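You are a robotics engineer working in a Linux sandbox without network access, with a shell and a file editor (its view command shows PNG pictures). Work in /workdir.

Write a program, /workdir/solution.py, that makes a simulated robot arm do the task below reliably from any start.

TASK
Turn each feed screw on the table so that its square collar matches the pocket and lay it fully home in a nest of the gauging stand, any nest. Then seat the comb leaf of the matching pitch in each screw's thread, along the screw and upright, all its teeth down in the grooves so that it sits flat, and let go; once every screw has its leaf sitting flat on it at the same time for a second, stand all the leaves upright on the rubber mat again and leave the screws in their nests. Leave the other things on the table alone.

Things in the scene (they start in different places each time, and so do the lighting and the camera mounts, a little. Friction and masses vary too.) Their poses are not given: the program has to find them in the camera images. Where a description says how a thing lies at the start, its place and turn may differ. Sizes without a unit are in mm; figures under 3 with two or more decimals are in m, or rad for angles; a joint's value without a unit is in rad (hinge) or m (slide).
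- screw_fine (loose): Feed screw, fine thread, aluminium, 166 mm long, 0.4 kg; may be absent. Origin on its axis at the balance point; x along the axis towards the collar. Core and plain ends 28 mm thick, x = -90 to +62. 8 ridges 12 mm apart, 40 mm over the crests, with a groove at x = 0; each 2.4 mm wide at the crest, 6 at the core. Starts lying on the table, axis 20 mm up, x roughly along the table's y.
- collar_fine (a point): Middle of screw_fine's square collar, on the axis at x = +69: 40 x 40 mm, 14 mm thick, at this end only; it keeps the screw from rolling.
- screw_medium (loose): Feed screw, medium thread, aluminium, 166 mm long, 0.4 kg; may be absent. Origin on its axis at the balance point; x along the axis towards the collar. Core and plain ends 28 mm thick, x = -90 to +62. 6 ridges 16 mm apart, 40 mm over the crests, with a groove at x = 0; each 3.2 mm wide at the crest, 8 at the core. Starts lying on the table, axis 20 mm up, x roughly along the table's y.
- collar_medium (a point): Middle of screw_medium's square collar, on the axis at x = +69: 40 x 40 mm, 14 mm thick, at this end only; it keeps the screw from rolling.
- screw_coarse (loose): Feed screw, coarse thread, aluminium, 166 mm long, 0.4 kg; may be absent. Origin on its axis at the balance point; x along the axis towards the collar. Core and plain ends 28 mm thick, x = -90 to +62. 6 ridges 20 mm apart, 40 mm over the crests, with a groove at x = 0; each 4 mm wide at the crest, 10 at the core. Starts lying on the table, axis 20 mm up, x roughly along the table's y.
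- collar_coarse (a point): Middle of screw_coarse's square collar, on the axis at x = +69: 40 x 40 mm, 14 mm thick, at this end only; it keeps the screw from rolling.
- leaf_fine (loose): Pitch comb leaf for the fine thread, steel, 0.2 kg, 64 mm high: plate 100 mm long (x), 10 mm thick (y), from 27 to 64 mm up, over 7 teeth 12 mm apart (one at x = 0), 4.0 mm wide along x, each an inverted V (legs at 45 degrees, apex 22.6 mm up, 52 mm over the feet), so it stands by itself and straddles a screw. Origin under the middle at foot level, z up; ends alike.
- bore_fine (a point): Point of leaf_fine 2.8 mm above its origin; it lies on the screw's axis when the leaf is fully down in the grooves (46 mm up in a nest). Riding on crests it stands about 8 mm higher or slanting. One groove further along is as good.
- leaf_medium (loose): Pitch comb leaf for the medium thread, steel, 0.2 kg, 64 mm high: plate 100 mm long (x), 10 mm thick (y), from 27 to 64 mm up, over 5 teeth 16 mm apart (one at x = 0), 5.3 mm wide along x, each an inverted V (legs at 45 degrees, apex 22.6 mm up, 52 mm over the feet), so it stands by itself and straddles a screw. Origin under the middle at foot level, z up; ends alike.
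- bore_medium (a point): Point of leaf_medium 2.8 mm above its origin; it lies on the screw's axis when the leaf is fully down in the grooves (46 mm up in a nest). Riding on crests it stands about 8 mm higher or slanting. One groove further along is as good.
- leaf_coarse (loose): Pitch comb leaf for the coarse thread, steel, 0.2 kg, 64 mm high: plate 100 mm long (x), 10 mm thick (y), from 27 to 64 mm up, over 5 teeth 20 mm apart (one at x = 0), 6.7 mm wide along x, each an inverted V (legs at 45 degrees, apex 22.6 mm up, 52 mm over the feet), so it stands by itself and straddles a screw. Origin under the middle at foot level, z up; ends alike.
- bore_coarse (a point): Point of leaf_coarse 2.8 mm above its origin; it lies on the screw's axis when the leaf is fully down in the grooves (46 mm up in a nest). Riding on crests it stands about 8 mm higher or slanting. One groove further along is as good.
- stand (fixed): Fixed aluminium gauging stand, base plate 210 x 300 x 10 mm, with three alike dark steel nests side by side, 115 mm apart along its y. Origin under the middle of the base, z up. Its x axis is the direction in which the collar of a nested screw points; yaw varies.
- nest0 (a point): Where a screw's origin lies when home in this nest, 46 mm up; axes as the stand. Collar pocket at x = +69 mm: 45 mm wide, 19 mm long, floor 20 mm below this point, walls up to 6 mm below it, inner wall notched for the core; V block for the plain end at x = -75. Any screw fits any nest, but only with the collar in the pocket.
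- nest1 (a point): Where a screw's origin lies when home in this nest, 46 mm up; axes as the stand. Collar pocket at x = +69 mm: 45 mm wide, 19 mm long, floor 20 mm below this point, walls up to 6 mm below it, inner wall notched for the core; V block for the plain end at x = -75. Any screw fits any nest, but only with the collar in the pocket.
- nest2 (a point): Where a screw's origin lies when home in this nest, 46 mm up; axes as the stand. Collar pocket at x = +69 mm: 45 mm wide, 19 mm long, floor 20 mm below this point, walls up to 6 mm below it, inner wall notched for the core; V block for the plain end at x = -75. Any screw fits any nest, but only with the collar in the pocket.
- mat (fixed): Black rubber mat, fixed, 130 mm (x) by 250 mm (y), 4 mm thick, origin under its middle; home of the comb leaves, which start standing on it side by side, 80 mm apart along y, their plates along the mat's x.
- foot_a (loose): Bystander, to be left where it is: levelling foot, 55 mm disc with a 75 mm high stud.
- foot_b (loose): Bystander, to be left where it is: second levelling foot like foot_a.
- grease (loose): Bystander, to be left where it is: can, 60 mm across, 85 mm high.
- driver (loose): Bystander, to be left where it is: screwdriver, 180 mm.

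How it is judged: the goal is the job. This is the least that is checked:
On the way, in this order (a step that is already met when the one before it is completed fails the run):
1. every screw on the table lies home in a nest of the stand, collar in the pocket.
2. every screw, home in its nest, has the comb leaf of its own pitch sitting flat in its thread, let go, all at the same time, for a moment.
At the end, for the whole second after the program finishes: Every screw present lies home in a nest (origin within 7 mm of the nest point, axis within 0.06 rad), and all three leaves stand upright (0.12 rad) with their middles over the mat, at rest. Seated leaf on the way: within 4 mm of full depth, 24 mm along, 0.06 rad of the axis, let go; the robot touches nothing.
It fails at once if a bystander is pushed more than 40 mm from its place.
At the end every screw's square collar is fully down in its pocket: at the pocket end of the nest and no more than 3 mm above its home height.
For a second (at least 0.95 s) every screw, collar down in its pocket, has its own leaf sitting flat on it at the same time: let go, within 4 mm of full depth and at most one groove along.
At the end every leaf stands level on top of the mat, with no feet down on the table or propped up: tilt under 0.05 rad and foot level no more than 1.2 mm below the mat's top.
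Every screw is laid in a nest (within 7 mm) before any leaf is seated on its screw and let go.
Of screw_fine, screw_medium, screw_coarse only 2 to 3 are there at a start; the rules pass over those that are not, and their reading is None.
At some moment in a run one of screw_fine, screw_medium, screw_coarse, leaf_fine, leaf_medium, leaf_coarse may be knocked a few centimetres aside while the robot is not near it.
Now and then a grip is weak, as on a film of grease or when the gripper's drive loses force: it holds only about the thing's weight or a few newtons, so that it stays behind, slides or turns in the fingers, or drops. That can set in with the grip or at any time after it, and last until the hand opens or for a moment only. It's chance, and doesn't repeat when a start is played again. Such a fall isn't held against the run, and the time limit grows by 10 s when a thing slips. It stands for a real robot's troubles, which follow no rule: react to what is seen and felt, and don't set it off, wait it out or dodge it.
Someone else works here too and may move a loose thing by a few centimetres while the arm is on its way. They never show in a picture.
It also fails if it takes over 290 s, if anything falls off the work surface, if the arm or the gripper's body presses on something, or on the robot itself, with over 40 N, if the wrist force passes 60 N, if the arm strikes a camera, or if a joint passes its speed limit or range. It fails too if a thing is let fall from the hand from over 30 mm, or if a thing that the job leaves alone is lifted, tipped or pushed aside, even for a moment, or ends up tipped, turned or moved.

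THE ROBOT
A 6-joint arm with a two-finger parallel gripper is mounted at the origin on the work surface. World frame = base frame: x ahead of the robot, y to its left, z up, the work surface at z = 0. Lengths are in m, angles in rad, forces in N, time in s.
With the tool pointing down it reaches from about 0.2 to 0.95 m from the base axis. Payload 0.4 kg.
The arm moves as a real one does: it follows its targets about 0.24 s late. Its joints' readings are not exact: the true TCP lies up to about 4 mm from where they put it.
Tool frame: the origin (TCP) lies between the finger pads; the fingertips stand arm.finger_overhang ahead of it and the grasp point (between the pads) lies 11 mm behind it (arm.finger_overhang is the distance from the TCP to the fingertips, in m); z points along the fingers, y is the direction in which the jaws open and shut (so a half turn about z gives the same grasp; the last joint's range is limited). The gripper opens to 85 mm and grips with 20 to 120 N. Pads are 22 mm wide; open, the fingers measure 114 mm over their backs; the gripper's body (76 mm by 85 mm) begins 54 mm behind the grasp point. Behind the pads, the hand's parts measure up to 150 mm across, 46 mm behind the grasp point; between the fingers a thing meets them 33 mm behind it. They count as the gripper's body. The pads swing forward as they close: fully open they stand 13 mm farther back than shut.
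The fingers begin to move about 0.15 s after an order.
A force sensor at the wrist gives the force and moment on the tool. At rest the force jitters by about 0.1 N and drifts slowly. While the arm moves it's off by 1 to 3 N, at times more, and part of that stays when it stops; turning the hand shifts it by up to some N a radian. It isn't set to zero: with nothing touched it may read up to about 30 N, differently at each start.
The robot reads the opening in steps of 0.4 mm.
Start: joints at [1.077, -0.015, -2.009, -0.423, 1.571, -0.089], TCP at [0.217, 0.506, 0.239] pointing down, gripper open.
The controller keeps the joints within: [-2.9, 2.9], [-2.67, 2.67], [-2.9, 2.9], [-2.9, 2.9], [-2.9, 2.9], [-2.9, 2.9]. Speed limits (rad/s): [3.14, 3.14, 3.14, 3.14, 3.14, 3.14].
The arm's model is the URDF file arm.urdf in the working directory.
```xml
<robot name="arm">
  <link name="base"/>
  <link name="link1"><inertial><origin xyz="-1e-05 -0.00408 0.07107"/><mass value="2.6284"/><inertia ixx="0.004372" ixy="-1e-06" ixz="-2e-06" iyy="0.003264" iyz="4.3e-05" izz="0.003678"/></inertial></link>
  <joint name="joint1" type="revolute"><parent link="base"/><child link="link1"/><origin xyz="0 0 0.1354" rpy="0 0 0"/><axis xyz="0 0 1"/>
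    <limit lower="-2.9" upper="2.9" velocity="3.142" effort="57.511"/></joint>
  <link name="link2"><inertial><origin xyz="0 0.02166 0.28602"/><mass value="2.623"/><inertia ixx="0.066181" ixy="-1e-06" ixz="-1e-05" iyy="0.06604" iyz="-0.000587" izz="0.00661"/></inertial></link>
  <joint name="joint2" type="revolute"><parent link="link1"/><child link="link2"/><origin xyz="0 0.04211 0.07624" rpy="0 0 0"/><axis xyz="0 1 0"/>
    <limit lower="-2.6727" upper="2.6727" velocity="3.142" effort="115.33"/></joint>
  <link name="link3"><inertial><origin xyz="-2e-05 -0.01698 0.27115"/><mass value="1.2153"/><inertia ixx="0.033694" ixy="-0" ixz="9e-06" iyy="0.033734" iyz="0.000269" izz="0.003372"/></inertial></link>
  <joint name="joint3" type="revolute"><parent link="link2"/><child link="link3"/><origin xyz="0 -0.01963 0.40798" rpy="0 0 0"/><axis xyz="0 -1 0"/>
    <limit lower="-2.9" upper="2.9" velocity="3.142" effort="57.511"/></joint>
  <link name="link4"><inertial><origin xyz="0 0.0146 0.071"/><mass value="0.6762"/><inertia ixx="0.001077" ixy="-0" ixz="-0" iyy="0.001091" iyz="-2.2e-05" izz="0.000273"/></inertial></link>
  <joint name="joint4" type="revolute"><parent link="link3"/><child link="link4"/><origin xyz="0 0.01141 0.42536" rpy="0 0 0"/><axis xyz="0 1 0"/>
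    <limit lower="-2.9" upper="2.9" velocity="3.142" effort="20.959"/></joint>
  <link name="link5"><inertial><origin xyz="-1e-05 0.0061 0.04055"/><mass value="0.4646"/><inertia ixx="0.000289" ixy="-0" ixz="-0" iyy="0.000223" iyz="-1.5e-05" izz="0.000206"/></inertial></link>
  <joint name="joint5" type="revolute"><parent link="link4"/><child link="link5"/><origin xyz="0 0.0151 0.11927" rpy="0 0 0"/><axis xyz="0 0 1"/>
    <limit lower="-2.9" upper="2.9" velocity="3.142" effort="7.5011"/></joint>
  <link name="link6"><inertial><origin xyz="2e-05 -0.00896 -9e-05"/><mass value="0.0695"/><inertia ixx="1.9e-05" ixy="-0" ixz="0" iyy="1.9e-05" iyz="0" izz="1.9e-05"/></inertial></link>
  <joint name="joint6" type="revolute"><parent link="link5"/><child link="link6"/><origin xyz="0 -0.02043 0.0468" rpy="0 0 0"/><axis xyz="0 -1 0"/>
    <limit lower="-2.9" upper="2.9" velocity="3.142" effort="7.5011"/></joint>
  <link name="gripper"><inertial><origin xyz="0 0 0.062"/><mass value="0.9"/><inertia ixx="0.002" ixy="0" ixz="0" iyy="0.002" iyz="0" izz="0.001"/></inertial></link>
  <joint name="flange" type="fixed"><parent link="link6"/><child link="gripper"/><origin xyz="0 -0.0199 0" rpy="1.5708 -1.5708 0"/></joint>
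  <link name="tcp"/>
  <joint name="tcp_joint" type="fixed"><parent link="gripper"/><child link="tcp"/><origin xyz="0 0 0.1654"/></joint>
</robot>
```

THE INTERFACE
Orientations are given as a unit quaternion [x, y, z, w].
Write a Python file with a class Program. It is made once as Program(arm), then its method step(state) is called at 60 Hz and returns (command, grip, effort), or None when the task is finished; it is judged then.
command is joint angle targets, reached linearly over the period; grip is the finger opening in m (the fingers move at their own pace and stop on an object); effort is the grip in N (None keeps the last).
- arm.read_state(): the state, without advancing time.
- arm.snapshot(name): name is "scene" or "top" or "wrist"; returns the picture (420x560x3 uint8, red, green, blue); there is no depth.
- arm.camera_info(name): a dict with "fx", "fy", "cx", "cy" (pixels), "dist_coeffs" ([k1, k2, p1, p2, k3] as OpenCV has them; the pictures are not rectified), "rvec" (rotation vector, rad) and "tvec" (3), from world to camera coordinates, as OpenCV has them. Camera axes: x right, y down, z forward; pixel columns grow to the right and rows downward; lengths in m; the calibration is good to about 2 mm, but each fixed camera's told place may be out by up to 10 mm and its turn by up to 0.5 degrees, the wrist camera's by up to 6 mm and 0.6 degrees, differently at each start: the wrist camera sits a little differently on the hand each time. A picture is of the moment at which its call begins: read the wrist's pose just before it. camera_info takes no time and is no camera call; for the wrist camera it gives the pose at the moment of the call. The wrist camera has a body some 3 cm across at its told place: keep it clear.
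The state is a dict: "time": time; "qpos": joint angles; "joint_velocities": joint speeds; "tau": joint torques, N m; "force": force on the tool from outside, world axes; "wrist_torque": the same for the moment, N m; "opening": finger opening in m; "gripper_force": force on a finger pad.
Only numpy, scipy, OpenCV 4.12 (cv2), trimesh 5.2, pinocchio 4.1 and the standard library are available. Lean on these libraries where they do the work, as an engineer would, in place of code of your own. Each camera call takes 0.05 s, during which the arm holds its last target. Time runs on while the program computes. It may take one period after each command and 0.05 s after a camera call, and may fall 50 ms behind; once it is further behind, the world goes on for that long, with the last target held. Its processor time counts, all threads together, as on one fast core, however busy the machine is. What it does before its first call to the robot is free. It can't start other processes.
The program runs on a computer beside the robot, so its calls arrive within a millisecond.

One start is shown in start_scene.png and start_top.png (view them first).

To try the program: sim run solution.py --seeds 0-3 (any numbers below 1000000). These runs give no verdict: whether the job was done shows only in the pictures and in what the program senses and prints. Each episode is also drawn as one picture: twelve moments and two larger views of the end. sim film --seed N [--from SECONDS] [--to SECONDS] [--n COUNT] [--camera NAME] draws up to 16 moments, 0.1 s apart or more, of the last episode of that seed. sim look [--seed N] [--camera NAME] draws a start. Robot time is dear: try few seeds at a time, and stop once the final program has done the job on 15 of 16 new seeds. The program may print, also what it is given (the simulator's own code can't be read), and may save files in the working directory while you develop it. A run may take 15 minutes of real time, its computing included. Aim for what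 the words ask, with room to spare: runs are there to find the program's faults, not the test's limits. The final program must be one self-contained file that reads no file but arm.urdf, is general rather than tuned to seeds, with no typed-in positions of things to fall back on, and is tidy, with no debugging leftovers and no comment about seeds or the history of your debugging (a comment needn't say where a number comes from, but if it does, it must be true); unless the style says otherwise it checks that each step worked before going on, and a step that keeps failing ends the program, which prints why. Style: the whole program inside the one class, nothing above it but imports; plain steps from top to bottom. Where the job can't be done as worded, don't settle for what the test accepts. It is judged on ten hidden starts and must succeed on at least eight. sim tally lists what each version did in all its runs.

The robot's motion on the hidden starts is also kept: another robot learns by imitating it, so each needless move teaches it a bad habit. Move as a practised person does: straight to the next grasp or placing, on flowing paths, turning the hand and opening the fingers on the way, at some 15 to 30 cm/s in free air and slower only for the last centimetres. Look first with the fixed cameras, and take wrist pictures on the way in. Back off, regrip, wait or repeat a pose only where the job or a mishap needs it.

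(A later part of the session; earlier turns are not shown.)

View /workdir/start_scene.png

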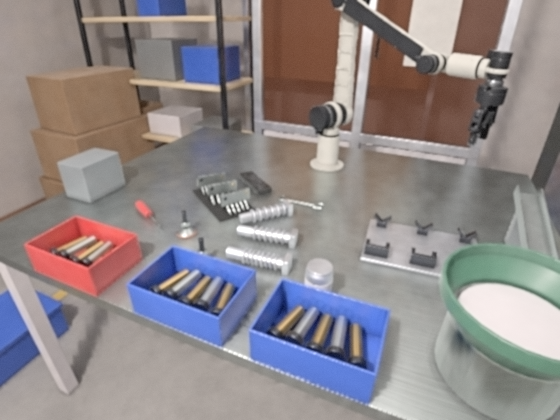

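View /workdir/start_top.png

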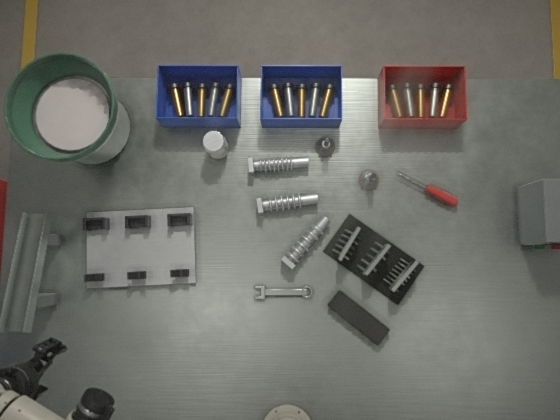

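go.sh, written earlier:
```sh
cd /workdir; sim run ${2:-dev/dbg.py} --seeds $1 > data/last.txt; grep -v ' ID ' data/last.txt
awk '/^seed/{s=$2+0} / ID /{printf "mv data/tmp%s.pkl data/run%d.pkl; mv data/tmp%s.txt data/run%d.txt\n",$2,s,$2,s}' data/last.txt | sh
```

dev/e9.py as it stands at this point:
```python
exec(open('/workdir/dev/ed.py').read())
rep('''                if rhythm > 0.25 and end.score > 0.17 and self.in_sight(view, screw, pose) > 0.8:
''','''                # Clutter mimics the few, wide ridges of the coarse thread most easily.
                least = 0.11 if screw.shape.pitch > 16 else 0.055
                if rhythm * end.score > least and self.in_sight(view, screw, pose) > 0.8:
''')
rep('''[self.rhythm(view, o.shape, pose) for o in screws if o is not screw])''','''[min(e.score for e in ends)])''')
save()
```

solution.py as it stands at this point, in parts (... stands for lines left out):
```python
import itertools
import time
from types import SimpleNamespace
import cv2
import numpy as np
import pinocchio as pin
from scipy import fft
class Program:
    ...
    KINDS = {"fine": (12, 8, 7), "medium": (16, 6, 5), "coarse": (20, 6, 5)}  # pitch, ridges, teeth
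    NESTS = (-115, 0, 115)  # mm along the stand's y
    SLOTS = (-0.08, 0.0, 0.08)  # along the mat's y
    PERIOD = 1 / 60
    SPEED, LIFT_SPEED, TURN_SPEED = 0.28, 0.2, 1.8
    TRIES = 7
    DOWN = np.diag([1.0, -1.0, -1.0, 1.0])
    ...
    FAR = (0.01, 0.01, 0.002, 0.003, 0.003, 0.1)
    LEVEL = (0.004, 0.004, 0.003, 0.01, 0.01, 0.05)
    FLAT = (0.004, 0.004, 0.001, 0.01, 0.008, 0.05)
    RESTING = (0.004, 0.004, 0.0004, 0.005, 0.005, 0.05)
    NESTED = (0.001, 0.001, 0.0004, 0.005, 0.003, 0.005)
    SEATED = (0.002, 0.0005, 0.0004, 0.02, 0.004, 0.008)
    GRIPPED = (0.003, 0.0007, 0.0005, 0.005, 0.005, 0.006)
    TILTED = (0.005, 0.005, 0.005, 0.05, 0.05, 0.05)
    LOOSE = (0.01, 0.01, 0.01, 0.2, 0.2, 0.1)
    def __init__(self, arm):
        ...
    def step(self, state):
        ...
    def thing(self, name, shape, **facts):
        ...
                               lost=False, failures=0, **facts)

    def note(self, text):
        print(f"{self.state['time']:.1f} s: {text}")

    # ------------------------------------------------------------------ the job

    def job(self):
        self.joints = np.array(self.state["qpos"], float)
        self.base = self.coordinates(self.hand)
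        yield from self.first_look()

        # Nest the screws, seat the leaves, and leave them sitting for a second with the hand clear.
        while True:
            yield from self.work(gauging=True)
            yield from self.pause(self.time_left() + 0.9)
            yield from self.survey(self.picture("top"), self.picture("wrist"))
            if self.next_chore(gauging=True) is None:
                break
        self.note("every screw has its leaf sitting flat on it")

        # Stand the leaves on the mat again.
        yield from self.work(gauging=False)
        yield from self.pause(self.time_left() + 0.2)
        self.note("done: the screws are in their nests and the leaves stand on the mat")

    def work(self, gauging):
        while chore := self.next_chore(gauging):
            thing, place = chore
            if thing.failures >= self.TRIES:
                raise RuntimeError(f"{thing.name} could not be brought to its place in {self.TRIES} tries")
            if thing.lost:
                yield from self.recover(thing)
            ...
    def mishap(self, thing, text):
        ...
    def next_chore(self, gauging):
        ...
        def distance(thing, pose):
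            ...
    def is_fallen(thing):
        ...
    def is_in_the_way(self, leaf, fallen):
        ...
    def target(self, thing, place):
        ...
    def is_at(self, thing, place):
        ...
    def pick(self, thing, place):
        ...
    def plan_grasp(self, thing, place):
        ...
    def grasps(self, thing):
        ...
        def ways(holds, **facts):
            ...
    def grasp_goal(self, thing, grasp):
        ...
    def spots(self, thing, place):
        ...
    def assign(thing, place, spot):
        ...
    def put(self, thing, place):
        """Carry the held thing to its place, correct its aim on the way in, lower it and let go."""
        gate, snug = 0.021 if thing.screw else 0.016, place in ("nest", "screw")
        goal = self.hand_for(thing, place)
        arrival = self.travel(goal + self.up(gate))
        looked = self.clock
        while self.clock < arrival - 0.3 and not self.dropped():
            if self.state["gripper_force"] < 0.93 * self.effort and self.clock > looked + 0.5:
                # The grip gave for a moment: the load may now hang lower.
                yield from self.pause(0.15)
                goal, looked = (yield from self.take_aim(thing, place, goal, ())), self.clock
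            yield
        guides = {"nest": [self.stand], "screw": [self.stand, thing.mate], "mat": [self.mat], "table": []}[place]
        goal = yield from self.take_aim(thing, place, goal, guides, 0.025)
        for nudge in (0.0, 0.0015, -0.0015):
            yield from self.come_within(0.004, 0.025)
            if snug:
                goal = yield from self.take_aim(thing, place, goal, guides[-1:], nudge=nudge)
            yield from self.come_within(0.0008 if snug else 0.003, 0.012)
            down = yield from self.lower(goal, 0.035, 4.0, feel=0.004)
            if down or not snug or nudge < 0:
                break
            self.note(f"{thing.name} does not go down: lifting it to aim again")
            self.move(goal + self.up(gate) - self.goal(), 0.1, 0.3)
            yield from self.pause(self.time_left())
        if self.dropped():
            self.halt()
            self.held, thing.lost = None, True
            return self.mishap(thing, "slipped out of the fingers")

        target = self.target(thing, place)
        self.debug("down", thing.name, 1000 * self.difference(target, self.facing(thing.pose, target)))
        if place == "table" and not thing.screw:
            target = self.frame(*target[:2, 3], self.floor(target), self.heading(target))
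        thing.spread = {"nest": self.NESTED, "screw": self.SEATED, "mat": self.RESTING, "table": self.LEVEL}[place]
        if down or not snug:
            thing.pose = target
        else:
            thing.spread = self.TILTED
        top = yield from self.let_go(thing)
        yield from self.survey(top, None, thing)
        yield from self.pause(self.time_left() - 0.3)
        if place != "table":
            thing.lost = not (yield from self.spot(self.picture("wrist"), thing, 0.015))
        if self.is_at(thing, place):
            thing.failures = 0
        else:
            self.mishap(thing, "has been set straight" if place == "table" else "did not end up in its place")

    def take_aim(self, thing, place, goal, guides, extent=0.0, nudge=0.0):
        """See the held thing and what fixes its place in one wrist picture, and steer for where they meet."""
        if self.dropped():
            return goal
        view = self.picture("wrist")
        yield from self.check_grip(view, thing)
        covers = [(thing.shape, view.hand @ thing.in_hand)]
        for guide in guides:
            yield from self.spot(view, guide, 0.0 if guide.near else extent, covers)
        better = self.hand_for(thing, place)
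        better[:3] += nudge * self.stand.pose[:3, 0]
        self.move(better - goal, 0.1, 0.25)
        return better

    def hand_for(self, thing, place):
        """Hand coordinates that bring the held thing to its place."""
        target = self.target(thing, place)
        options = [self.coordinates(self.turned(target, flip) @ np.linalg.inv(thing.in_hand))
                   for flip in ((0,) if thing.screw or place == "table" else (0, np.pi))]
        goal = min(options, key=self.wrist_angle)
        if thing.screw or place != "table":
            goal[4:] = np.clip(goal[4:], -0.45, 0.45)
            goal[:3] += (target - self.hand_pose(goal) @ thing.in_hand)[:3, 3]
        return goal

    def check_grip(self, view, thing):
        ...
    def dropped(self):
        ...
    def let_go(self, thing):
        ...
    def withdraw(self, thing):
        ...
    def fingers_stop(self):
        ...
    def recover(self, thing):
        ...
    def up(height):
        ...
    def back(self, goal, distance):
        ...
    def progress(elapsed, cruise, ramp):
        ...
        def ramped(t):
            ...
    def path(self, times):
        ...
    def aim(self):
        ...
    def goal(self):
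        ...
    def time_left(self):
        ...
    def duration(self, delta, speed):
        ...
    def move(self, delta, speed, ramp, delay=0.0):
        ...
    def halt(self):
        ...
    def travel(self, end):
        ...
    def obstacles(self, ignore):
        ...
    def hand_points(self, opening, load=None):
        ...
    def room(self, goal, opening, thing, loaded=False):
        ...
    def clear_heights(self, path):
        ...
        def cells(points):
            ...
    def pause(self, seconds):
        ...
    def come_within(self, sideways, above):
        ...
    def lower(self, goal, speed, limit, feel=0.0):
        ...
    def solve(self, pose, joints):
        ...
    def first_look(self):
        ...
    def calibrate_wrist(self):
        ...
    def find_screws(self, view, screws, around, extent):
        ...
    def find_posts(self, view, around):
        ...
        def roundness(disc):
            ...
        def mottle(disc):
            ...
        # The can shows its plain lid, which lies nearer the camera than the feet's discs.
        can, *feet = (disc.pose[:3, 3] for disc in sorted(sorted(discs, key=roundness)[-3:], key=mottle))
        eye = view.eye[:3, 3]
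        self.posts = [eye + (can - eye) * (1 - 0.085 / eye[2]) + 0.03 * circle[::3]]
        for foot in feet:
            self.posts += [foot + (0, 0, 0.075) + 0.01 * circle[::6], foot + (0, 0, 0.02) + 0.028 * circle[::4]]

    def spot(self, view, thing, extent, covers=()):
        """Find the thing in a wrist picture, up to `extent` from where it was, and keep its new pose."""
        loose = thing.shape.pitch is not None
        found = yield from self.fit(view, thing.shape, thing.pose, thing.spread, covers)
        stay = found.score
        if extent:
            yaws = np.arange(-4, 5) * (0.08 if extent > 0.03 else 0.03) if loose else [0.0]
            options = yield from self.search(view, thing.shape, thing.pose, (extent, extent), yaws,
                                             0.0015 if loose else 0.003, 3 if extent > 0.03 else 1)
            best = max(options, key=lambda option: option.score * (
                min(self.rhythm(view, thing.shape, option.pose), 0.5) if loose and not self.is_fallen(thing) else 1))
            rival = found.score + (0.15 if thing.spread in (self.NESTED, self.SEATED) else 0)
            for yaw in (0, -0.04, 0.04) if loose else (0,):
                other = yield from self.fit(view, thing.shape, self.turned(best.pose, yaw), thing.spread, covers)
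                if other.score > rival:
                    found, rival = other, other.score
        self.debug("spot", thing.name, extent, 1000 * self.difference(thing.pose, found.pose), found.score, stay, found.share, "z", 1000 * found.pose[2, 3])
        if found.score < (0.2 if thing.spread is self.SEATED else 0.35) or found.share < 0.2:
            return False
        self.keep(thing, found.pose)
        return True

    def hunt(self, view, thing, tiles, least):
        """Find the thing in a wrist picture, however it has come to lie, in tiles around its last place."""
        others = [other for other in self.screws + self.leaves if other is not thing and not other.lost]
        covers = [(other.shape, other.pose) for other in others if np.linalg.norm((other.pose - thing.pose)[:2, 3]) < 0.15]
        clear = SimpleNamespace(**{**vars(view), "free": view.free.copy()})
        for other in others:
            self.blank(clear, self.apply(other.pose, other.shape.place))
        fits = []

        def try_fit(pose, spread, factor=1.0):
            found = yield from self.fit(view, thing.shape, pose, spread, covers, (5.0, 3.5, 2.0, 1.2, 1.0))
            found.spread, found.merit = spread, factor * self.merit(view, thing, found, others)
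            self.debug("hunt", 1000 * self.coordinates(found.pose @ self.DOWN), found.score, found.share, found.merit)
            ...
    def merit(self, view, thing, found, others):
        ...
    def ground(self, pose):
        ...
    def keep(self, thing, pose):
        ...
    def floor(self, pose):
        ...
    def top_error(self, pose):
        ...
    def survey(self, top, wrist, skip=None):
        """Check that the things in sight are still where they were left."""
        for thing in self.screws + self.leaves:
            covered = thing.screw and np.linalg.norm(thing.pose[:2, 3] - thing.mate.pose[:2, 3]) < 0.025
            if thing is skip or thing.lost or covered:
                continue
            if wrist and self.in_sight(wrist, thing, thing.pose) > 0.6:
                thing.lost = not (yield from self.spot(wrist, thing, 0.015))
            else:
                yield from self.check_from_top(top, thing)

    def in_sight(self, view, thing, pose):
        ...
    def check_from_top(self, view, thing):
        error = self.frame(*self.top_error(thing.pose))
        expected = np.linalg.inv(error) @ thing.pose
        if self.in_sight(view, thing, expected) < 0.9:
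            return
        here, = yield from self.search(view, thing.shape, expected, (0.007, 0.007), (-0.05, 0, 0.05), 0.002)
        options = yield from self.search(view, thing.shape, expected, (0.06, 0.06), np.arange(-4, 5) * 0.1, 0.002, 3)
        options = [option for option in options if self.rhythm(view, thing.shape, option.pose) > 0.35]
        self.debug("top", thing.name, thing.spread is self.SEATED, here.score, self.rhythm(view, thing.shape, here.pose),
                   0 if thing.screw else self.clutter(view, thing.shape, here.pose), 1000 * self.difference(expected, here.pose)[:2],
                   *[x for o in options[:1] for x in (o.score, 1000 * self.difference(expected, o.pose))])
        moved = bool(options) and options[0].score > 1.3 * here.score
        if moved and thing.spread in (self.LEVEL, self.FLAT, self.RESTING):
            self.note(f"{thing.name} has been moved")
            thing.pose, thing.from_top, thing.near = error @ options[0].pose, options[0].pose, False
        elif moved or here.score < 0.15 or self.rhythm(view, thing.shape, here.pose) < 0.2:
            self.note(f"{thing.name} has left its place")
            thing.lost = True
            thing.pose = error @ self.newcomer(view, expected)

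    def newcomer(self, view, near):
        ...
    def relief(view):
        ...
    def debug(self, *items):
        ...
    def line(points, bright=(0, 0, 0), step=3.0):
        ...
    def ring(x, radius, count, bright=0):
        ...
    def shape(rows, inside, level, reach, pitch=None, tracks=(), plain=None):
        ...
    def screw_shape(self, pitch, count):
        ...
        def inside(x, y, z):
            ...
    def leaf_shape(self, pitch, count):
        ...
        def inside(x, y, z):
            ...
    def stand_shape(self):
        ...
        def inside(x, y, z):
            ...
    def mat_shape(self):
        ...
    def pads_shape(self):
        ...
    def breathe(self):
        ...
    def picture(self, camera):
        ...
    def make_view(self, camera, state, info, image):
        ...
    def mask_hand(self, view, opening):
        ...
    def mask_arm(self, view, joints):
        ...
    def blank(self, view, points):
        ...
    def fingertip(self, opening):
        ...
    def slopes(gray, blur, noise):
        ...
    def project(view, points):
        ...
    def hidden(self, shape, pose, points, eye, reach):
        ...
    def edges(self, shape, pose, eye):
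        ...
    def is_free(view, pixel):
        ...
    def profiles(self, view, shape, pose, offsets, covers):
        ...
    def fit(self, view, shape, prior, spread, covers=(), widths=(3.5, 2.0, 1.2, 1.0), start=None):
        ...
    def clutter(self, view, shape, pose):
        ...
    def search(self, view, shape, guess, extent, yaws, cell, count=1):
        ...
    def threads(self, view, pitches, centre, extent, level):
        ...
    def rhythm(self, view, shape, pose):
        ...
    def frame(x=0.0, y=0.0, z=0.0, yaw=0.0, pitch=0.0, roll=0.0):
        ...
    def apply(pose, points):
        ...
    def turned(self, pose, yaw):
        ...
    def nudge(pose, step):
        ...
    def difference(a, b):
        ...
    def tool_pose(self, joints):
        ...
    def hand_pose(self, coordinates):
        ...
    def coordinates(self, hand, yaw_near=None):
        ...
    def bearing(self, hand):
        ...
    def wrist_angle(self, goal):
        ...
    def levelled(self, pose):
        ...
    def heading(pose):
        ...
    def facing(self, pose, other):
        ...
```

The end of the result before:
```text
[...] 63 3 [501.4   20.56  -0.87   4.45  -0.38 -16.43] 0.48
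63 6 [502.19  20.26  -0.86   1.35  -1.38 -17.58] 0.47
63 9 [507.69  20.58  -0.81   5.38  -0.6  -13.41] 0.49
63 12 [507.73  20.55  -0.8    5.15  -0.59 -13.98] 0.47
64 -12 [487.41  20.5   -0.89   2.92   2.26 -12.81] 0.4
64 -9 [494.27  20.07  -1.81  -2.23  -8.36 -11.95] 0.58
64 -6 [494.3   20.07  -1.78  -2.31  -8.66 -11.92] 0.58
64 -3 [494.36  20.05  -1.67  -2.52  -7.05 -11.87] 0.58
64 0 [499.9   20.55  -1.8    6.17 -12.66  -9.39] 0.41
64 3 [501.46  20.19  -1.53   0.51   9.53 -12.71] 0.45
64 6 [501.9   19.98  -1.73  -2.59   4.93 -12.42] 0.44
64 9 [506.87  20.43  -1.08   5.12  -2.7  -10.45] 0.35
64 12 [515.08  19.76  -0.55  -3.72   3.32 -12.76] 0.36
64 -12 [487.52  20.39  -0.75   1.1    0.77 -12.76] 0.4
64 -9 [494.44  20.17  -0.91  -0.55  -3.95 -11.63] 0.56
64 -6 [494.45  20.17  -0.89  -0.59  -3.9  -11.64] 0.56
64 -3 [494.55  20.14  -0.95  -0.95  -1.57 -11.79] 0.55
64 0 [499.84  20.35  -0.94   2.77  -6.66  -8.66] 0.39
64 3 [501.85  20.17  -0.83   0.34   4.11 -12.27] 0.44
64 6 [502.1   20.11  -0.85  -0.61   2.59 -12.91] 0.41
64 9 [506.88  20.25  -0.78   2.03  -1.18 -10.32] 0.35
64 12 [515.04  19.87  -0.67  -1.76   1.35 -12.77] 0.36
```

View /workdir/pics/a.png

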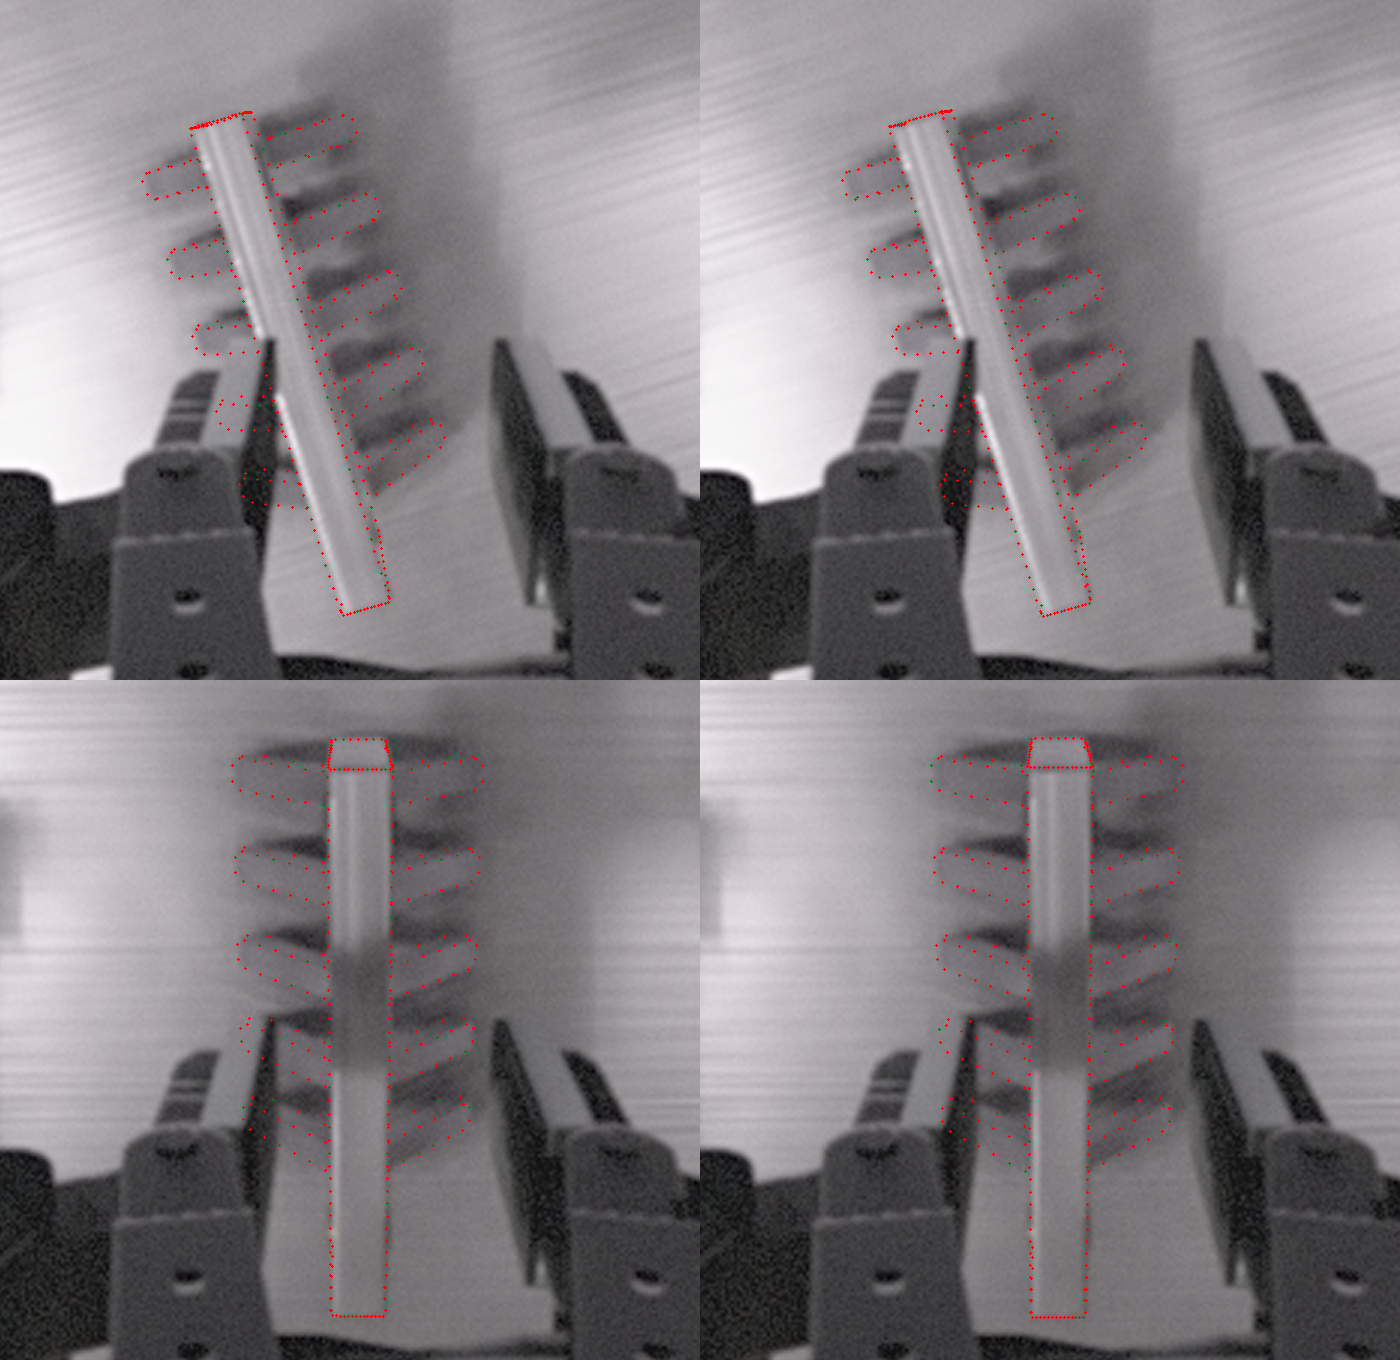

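```bash
cd /workdir && cat > dev/e10.py <<'E'
exec(open('/workdir/dev/ed.py').read())
fn('job','''
    def job(self):
        self.joints = np.array(self.state["qpos"], float)
        self.base = self.coordinates(self.hand)
        yield from self.first_look()

        # Nest the screws, seat the leaves, and leave them sitting for a second with the hand clear.
        yield from self.finish(gauging=True, wait=0.9)
        self.note("every screw has its leaf sitting flat on it")

        # Stand the leaves on the mat again.
        yield from self.finish(gauging=False, wait=0.1)
        self.note("done: the screws are in their nests and the leaves stand on the mat")

    def finish(self, gauging, wait):
        """Do the chores until, after a wait, a last look shows everything in its place."""
        while self.next_chore(gauging):
            yield from self.work(gauging)
            yield from self.pause(self.time_left() + wait)
            yield from self.survey(self.picture("top"), self.picture("wrist"))
''')
fn('spot','''
    def spot(self, view, thing, extent, covers=()):
        """Find the thing in a wrist picture, up to `extent` from where it was, and keep its new pose."""
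        loose = thing.shape.pitch is not None
        found = yield from self.fit(view, thing.shape, thing.pose, thing.spread, covers)
        stay = found.score
        # A seated leaf stands out little from the thread under it.
        least = 0.2 if thing.spread is self.SEATED else 0.35
        if extent:
            yaws = np.arange(-4, 5) * (0.08 if extent > 0.03 else 0.03) if loose else [0.0]
            options = yield from self.search(view, thing.shape, thing.pose, (extent, extent), yaws,
                                             0.0015 if loose else 0.003, 3 if extent > 0.03 else 1)
            best = max(options, key=lambda option: option.score * (
                min(self.rhythm(view, thing.shape, option.pose), 0.5) if loose and not self.is_fallen(thing) else 1))
            starts = [best.pose]
            if loose:
                starts += [self.turned(best.pose, yaw) for yaw in (-0.04, 0.04)]
                starts += [best.pose @ self.frame(x=side * thing.shape.pitch / 3000) for side in (-1, 1)]
            rival = max(found.score + (0.15 if thing.spread in (self.NESTED, self.SEATED) else 0), 0.35)
            for start in starts:
                if rival < 0.8:
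                    other = yield from self.fit(view, thing.shape, start, thing.spread, covers)
                    if other.score > rival:
                        found, rival = other, other.score
        self.debug("spot", thing.name, extent, 1000 * self.difference(thing.pose, found.pose), found.score, stay, found.share, "z", 1000 * found.pose[2, 3])
        if found.score < least or found.share < 0.2:
            return False
        self.keep(thing, found.pose)
        return True
''')
rep('''"mat": self.RESTING, "table": self.LEVEL}''','''"mat": self.RESTING, "table": self.FLAT}''')
rep('''        covers = [(thing.shape, view.hand @ thing.in_hand)]
        for guide in guides:
            yield from self.spot(view, guide, 0.0 if guide.near else extent, covers)
''','''        covers = [(thing.shape, view.hand @ thing.in_hand)]
        if place == "mat" and guides:
            covers += yield from self.find_slot(view, thing, covers)
        for guide in guides:
            yield from self.spot(view, guide, 0.0 if guide.near else extent, covers)
''')
rep('''    def hand_for(self''','''    def find_slot(self, view, leaf, covers):
        """Move the leaf's place on the mat clear of the other leaves, which may have been knocked.
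        Returns those that are on or near the mat, as covers."""
        others = [other for other in self.leaves
                  if other is not leaf and np.linalg.norm((other.pose - self.mat.pose)[:2, 3]) < 0.18]
        slots = np.arange(-0.096, 0.097, 0.004)
        cost = np.abs(slots - leaf.slot)
        for other in others:
            if (yield from self.fit(view, other.shape, other.pose, other.spread, covers)).score < 0.6:
                yield from self.spot(view, other, 0.05, covers)
            x, y, _ = self.apply(np.linalg.inv(self.mat.pose) @ other.pose, other.shape.place).T
            cost += 50 * np.maximum(0.036 - np.abs(slots[:, None] - y[np.abs(x) < 0.06]).min(1, initial=1), 0)
        leaf.slot = slots[cost.argmin()]
        return [(other.shape, other.pose) for other in others]

    def hand_for(self''')
rep('''thing.lost = not (yield from self.spot(wrist, thing, 0.015))''','''extent = 0.05 if thing.spread is self.RESTING else 0.015
                thing.lost = not (yield from self.spot(wrist, thing, extent))''')
rep('''self.in_sight(wrist, thing, thing.pose) > 0.6''','''self.in_sight(wrist, thing, thing.pose) > 0.5''')
rep('''        elif moved or here.score < 0.15 or self.rhythm(view, thing.shape, here.pose) < 0.2:''','''        elif moved or here.score < 0.15 or (
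                thing.spread is not self.SEATED and self.rhythm(view, thing.shape, here.pose) < 0.2):''')
save()
E
python3 dev/e10.py; sh dev/go.sh 9,42,60,89
```

```text
seed 9: ran (55.96 s, 0.12 s of it while the program computed)
  peaks (forces smoothed over 0.04 s; joint_speed as a share of its limit): {'wrist_N': 11.63, 'joint_speed': 0.68}; upsets: ['screw_fine was moved 22 mm at 3.1 s', 'leaf_coarse knocked at 41.8 s']
  printed:
    0.7 s: found screw_medium, screw_fine
    8.8 s: screw_fine has been moved
    34.6 s: every screw has its leaf sitting flat on it
    54.6 s: done: the screws are in their nests and the leaves stand on the mat
seed 42: ran (54.28 s, 0.25 s of it while the program computed)
  peaks (forces smoothed over 0.04 s; joint_speed as a share of its limit): {'wrist_N': 12.04, 'joint_speed': 0.48}; upsets: ['screw_medium knocked at 40.0 s']
  printed:
    0.6 s: found screw_medium, screw_fine
    37.0 s: every screw has its leaf sitting flat on it
    52.8 s: done: the screws are in their nests and the leaves stand on the mat
seed 60: ran (67.63 s, 0.17 s of it while the program computed)
  peaks (forces smoothed over 0.04 s; joint_speed as a share of its limit): {'wrist_N': 8.87, 'joint_speed': 0.58}
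  printed:
    0.7 s: found screw_medium, screw_coarse
    17.3 s: screw_medium does not go down: lifting it to aim again
    18.9 s: screw_medium does not go down: lifting it to aim again
    21.2 s: screw_medium did not end up in its place
    50.3 s: every screw has its leaf sitting flat on it
    66.2 s: done: the screws are in their nests and the leaves stand on the mat
seed 89: ran (89.06 s, 0.16 s of it while the program computed)
  peaks (forces smoothed over 0.04 s; joint_speed as a share of its limit): {'wrist_N': 13.19, 'joint_speed': 0.47}; upsets: ['screw_fine was moved 17 mm at 11.5 s', 'screw_fine knocked at 14.1 s']
  printed:
    0.6 s: found screw_coarse, screw_medium, screw_fine
    17.5 s: screw_fine has been moved
    59.5 s: every screw has its leaf sitting flat on it
    87.6 s: done: the screws are in their nests and the leaves stand on the mat
seed 9 drawn, picture: /workdir/pics/film_132_9.png
seed 42 drawn, picture: /workdir/pics/film_132_42.png
seed 60 drawn, picture: /workdir/pics/film_132_60.png
seed 89 drawn, picture: /workdir/pics/film_132_89.png
4 run
```

```bash
cd /workdir && awk '$1>9 && $1<30' data/run60.txt | cut -c1-200; echo; awk '$1>37' data/run42.txt | cut -c1-200; echo; awk '$1>44' data/run9.txt | cut -c1-200; cat dev/lg.py
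```

View /workdir/pics/film_132_42.png

```text
9.63 #5 down screw_coarse [ 0.4  0.3 -1.3  0.9 -1.6 -3.7]
9.83 #6 top screw_medium False 0.37 0.58 0 [-0.7  1.9] 0.37 [-0.7  1.9  0.   0.  -0.   0. ]
9.88 #6 top leaf_fine False 0.51 0.75 0.07 [ 0. -0.] 0.50 [ 0. -0.  0. -0. -0. -0.]
9.93 #6 top leaf_medium False 0.51 0.68 0.04 [ 0.9 -1.8] 0.55 [ 0.9 -1.8  0.  -0.   0.  -0. ]
9.98 #6 top leaf_coarse False 0.71 0.83 0.05 [ 0. -0.] 0.71 [ 0. -0.  0. -0. -0.  0.]
10.13 #7 spot screw_coarse 0.01 [ 0.4  0.1  0.7  0.4 -0.  -0.6] 0.72 0.72 0.76 z 44.91
10.13 #7 plan screw_medium nest 8.98 [ 569.8  -58.8   16.  -367.5    0.     0. ] 56.26
11.88 #8 spot screw_medium 0.06 [ -3.7   6.8  -0.7  -2.9  -6.4 -46.1] 0.54 0.36 0.79 z 18.36
12.25 #9 spot screw_medium 0.02 [ 0.4 -0.8 -0.9 -2.5  1.7  8.6] 0.72 0.72 1.00 z 17.41
15.92 #10 grip screw_medium [ 0.5  0.1  0.5 -0.   0.9  0.4] 0.58 0.48
15.92 #10 spot stand 0.00 [ 0.8  3.5  0.6  0.7 -4.6 14.6] 0.64 0.64 0.27 z -1.21
16.35 #11 grip screw_medium [-0.2  0.1  0.3 -0.  -0.7  0.8] 0.58 0.48
16.35 #11 spot stand 0.00 [ -0.9  -3.4  -1.1  -2.5  -4.7 -15.7] 0.72 0.72 0.18 z -2.28
17.32 #11 ** screw_medium does not go down: lifting it to aim again
17.73 #12 grip screw_medium [-0.  -0.   0.1 -0.  -0.5  0.2] 0.60 0.48
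17.73 #12 spot stand 0.00 [ -1.   -3.8   0.3  -2.9   0.9 -19.3] 0.82 0.82 0.17 z -0.97
18.90 #12 ** screw_medium does not go down: lifting it to aim again
19.32 #13 grip screw_medium [-0.1  0.   0.2 -0.  -0.2  0.3] 0.61 0.48
19.32 #13 spot stand 0.00 [ -1.1  -3.6  -0.1  -2.1   1.6 -17.8] 0.81 0.81 0.17 z -1.34
20.53 #13 down screw_medium [-0.9  0.6 12.   1.4 -3.6 -2.1]
20.75 #14 top screw_coarse False 0.42 0.63 0 [-1.2  4.3] 0.42 [-1.2  4.3 -0.  -0.  -0.  -0. ]
20.80 #14 top leaf_fine False 0.49 0.72 0.07 [ 0. -0.] 0.48 [ 0. -0.  0. -0. -0. -0.]
20.85 #14 top leaf_medium False 0.51 0.69 0.04 [ 0.9 -1.8] 0.55 [ 0.9 -1.8  0.  -0.   0.  -0. ]
20.88 #14 top leaf_coarse False 0.71 0.82 0.05 [ 0. -0.] 0.71 [ 0. -0.  0. -0. -0.  0.]
21.22 #15 spot screw_medium 0.01 [ -2.7  -1.8  -3.9  -1.9  73.5 -88. ] 0.38 0.38 0.63 z 53.04
21.22 #15 ** screw_medium did not end up in its place
21.22 #15 plan screw_medium nest 3.58 [530.2 447.6  50.  121.2  62.2   0. ] 37.61
23.37 #16 spot screw_medium 0.06 [   4.5    0.1   -3.9  -98.7 -113.    75.7] 0.55 0.49 1.00 z 48.91
23.87 #17 spot screw_medium 0.02 [  0.5  -2.   -2.  -58.6  -7.7  -3.3] 0.50 0.43 0.97 z 47.16
27.28 #18 grip screw_medium [-0.7 -0.2  0.2 -0.2  3.5 -3.2] 0.52 0.65
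27.35 #18 spot stand 0.00 [ -0.3  -5.3   2.4 -12.    0.7 -17.4] 0.68 0.68 0.62 z 1.17
27.72 #19 grip screw_medium [ 0.  -0.   0.2 -0.4  2.3  0. ] 0.57 0.65
27.78 #19 spot stand 0.00 [ 0.4  1.5 -2.  -1.2 -4.6 -2.6] 0.74 0.74 0.40 z -0.86
29.07 #19 down screw_medium [ 0.4  0.2  3.5  0.2 -1.6 -0.1]
29.25 #20 top screw_coarse False 0.38 0.36 0 [0. 0.] 0.38 [ 0.  0.  0. -0. -0. -0.]
29.30 #20 top leaf_fine False 0.49 0.72 0.07 [ 0. -0.] 0.47 [ 0. -0.  0. -0. -0. -0.]
29.35 #20 top leaf_medium False 0.50 0.67 0.04 [ 0.9 -1.8] 0.54 [ 0.9 -1.8  0.  -0.   0.  -0. ]
29.40 #20 top leaf_coarse False 0.71 0.84 0.05 [ 0. -0.] 0.72 [ 0. -0.  0. -0. -0.  0.]
29.77 #21 spot screw_medium 0.01 [-0.8  1.8  1.  -0.4 -0.3  8.7] 0.50 0.50 0.81 z 47.42
29.77 #21 plan leaf_coarse screw 1.71 [ 458.6 -432.9   45.6 -527.4    0.     0. ] 35.95

37.32 #28 spot leaf_medium 0.06 [ 0.   0.  -0.  -0.7 -0.4  1.8] 0.66 0.66 0.97 z 42.11
37.52 #29 spot leaf_medium 0.02 [-0.   0.1 -0.  -2.  -0.3  1. ] 0.63 0.63 0.97 z 42.08
40.93 #30 grip leaf_medium [-0.5 -0.1 -0.2 -0.8 -4.7  1.9] 0.73 0.48
41.03 #30 spot mat 0.00 [-0.1  0.1  0.1  0.3  2.7 -0.2] 1.16 1.16 0.92 z -1.76
42.47 #30 down leaf_medium [ -0.5   0.1   0.5   0.8 -13.5   0. ]
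42.63 #31 top screw_medium False 0.33 0.68 0 [ 1.8 -2.2] 0.33 [ 1.8 -2.2 -0.   0.   0.   0. ]
42.67 #31 top leaf_fine True 0.40 0.65 0.11 [0. 0.] 0.35 [ 0.  0.  0. -0.  0.  0.]
42.72 #31 top leaf_coarse False 0.57 0.90 0.10 [-0.  0.] 0.60 [-0.  0. -0. -0. -0.  0.]
42.95 #32 spot leaf_medium 0.01 [-1.   0.  -0.1 -0.6 -3.1 -6.8] 0.85 0.85 0.77 z 2.18
42.95 #32 plan leaf_fine mat 1.46 [619.8 269.   84.1  83.3  -0.    0. ] 19.18
45.57 #33 spot leaf_fine 0.06 [ 0.1 -0.8 -0.5 -1.2 -4.1  5. ] 0.44 0.44 0.88 z 41.55
45.93 #34 spot leaf_fine 0.02 [ 0.2 -0.1 -0.   3.4  0.2 -4.7] 0.36 0.36 0.99 z 41.54
50.02 #35 grip leaf_fine [-1.6 -0.  -0.2 -0.2 -5.2  1.2] 0.69 0.48
50.23 #35 spot leaf_medium 0.05 [-1.  -0.3  0.  -2.1 -2.5  6.1] 0.45 0.45 0.82 z 2.20
50.27 #35 spot mat 0.00 [ 0.1 -0.1 -0.1  0.4  0.6 -0.1] 1.16 1.16 0.90 z -1.89
51.62 #35 down leaf_fine [ -0.4   0.2  -0.    0.1 -14.9  -0. ]
51.78 #36 top screw_medium False 0.32 0.66 0 [ 1.8 -2.2] 0.32 [ 1.8 -2.2 -0.   0.   0.   0. ]
51.83 #36 top screw_fine False 0.32 0.65 0 [0. 0.] 0.31 [ 0.  0.  0. -0. -0. -0.]
51.87 #36 top leaf_medium False 0.54 0.83 0.09 [-0.9  1.8] 0.54 [-0.9  1.8  0.  -0.  -0.  -0. ]
51.92 #36 top leaf_coarse False 0.60 0.88 0.10 [-0.  0.] 0.65 [-0.  0.  0. -0. -0.  0.]
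52.18 #37 spot leaf_fine 0.01 [-1.   0.2 -0.1  0.9 -3.3 -3.8] 0.84 0.84 0.75 z 2.04
52.67 #39 top screw_medium False 0.32 0.66 0 [ 1.8 -2.2] 0.33 [ 1.8 -2.2 -0.   0.   0.   0. ]
52.68 #39 top screw_fine False 0.32 0.66 0 [0. 0.] 0.32 [ 0.  0.  0. -0. -0. -0.]
52.77 #39 spot leaf_fine 0.05 [-0.3  0.  -0.   0.9 -2.3 -1.3] 0.79 0.79 0.95 z 2.01
52.78 #39 spot leaf_medium 0.05 [ 1.  -0.3  0.   1.6 -1.   3.8] 0.87 0.87 0.77 z 2.21
52.83 #39 spot leaf_coarse 0.05 [ 2.7 -1.9  0.1  0.9 -2.  17.3] 0.62 0.62 0.60 z 2.27
52.83 #39 ** done: the screws are in their nests and the leaves stand on the mat

46.87 #35 grip leaf_medium [-0.8  0.  -0.2 -3.  -9.  -0.6] 0.60 0.46
47.12 #35 spot leaf_coarse 0.05 [  25.9   -5.9    0.     0.9   -0.7 -108.7] 0.58 0.39 0.92 z 0.95
47.13 #35 spot mat 0.00 [-0.4  0.7  1.3  6.8  3.1 -1.3] 1.13 1.13 0.83 z -0.91
48.40 #35 down leaf_medium [-0.3  0.  -0.1 11.1 -7.4  0.2]
48.57 #36 top screw_medium False 0.26 0.38 0 [-0.5 -4. ] 0.26 [-0.5 -4.   0.  -0.   0.  -0. ]
48.60 #36 top screw_fine False 0.27 0.46 0 [-0.2 -2. ] 0.27 [-0.2 -2.   0.  -0.  -0.  -0. ]
48.63 #36 top leaf_fine False 0.49 0.83 0.11 [-3.6  2.7] 0.49 [-3.6  2.7 -0.   0.  -0.   0. ]
49.03 #37 spot leaf_medium 0.01 [-0.7  0.4 -0.3  8.3  5.3 -2.7] 0.76 0.76 0.79 z 2.80
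49.03 #37 plan leaf_coarse mat 0.53 [ 421.6 -327.7   42.9 -584.3    0.     0. ] 22.39
49.62 #38 spot leaf_coarse 0.06 [21.3 -0.9 -0.1  1.   2.5  5. ] 0.68 0.34 0.53 z 0.87
50.05 #39 spot leaf_coarse 0.02 [-0.5 -1.1  0.2  1.4  2.3  6. ] 0.84 0.84 0.95 z 1.08
51.92 #40 grip leaf_coarse [-0.1  0.3 -0.  -0.   5.8 -0.7] 0.80 0.47
52.02 #40 spot mat 0.00 [-0.  -1.1 -0.4  3.  -0.4  2.8] 1.18 1.18 0.67 z -1.28
53.45 #40 down leaf_coarse [-0.4  0.1 -1.4  1.1  1.1 -1.7]
53.63 #41 top screw_medium False 0.27 0.39 0 [-0.7 -6. ] 0.27 [   0.5    4.    -0.    -1.6   -0.2 -100. ]
53.68 #41 top screw_fine False 0.27 0.58 0 [-0.2 -2. ] 0.27 [-0.2 -2.   0.  -0.  -0.  -0. ]
53.73 #41 top leaf_fine False 0.54 0.83 0.10 [-2.7  0.9] 0.54 [-2.7  0.9 -0.   0.  -0.   0. ]
53.77 #41 top leaf_medium False 0.65 0.84 0.07 [-2.7  0.9] 0.65 [-2.7  0.9 -0.  -0.  -0.   0. ]
54.00 #42 spot leaf_coarse 0.01 [-1.   0.2 -0.1  5.6  4.7 -0.1] 0.91 0.91 0.80 z 2.39
54.38 #44 top screw_medium False 0.26 0.51 0 [-0.2 -2. ] 0.26 [-0.2 -2.   0.  -0.   0.  -0. ]
54.50 #44 top screw_fine False 0.27 0.46 0 [-0.2 -2. ] 0.27 [-0.2 -2.   0.  -0.  -0.  -0. ]
54.53 #44 spot leaf_fine 0.05 [-1.1 -1.   0.1  1.4 -1.9 -9.3] 0.67 0.67 0.72 z 2.71
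54.55 #44 spot leaf_medium 0.05 [-0.8 -0.6 -0.1  0.7  1.4 -4.5] 0.84 0.84 0.78 z 2.71
54.58 #44 spot leaf_coarse 0.05 [-0.7 -0.1 -0.   1.9  1.7 -0.1] 0.94 0.94 0.97 z 2.38
54.58 #44 ** done: the screws are in their nests and the leaves stand on the mat
exec(open('/workdir/dev/tv.py').read())
np.set_printoptions(precision=1)
pics,log=load(sys.argv[1]);a,b,n=float(sys.argv[2]),float(sys.argv[3]),int(sys.argv[4])
L=[l for l in log if a<=l[0]['time']<=b]
for s,q,g,h in L[::n]:
    H=P.tool_pose(s['qpos']);print('%.2f'%s['time'],H[:3,3]*1000,'%.2f'%P.heading(H),(P.tool_pose(q)-H)[:3,3]*1000,s['force']-L[0][0]['force'],'g%.0f o%.1f f%.1f'%(g*1000,s['opening']*1000,s['gripper_force']),h)
```

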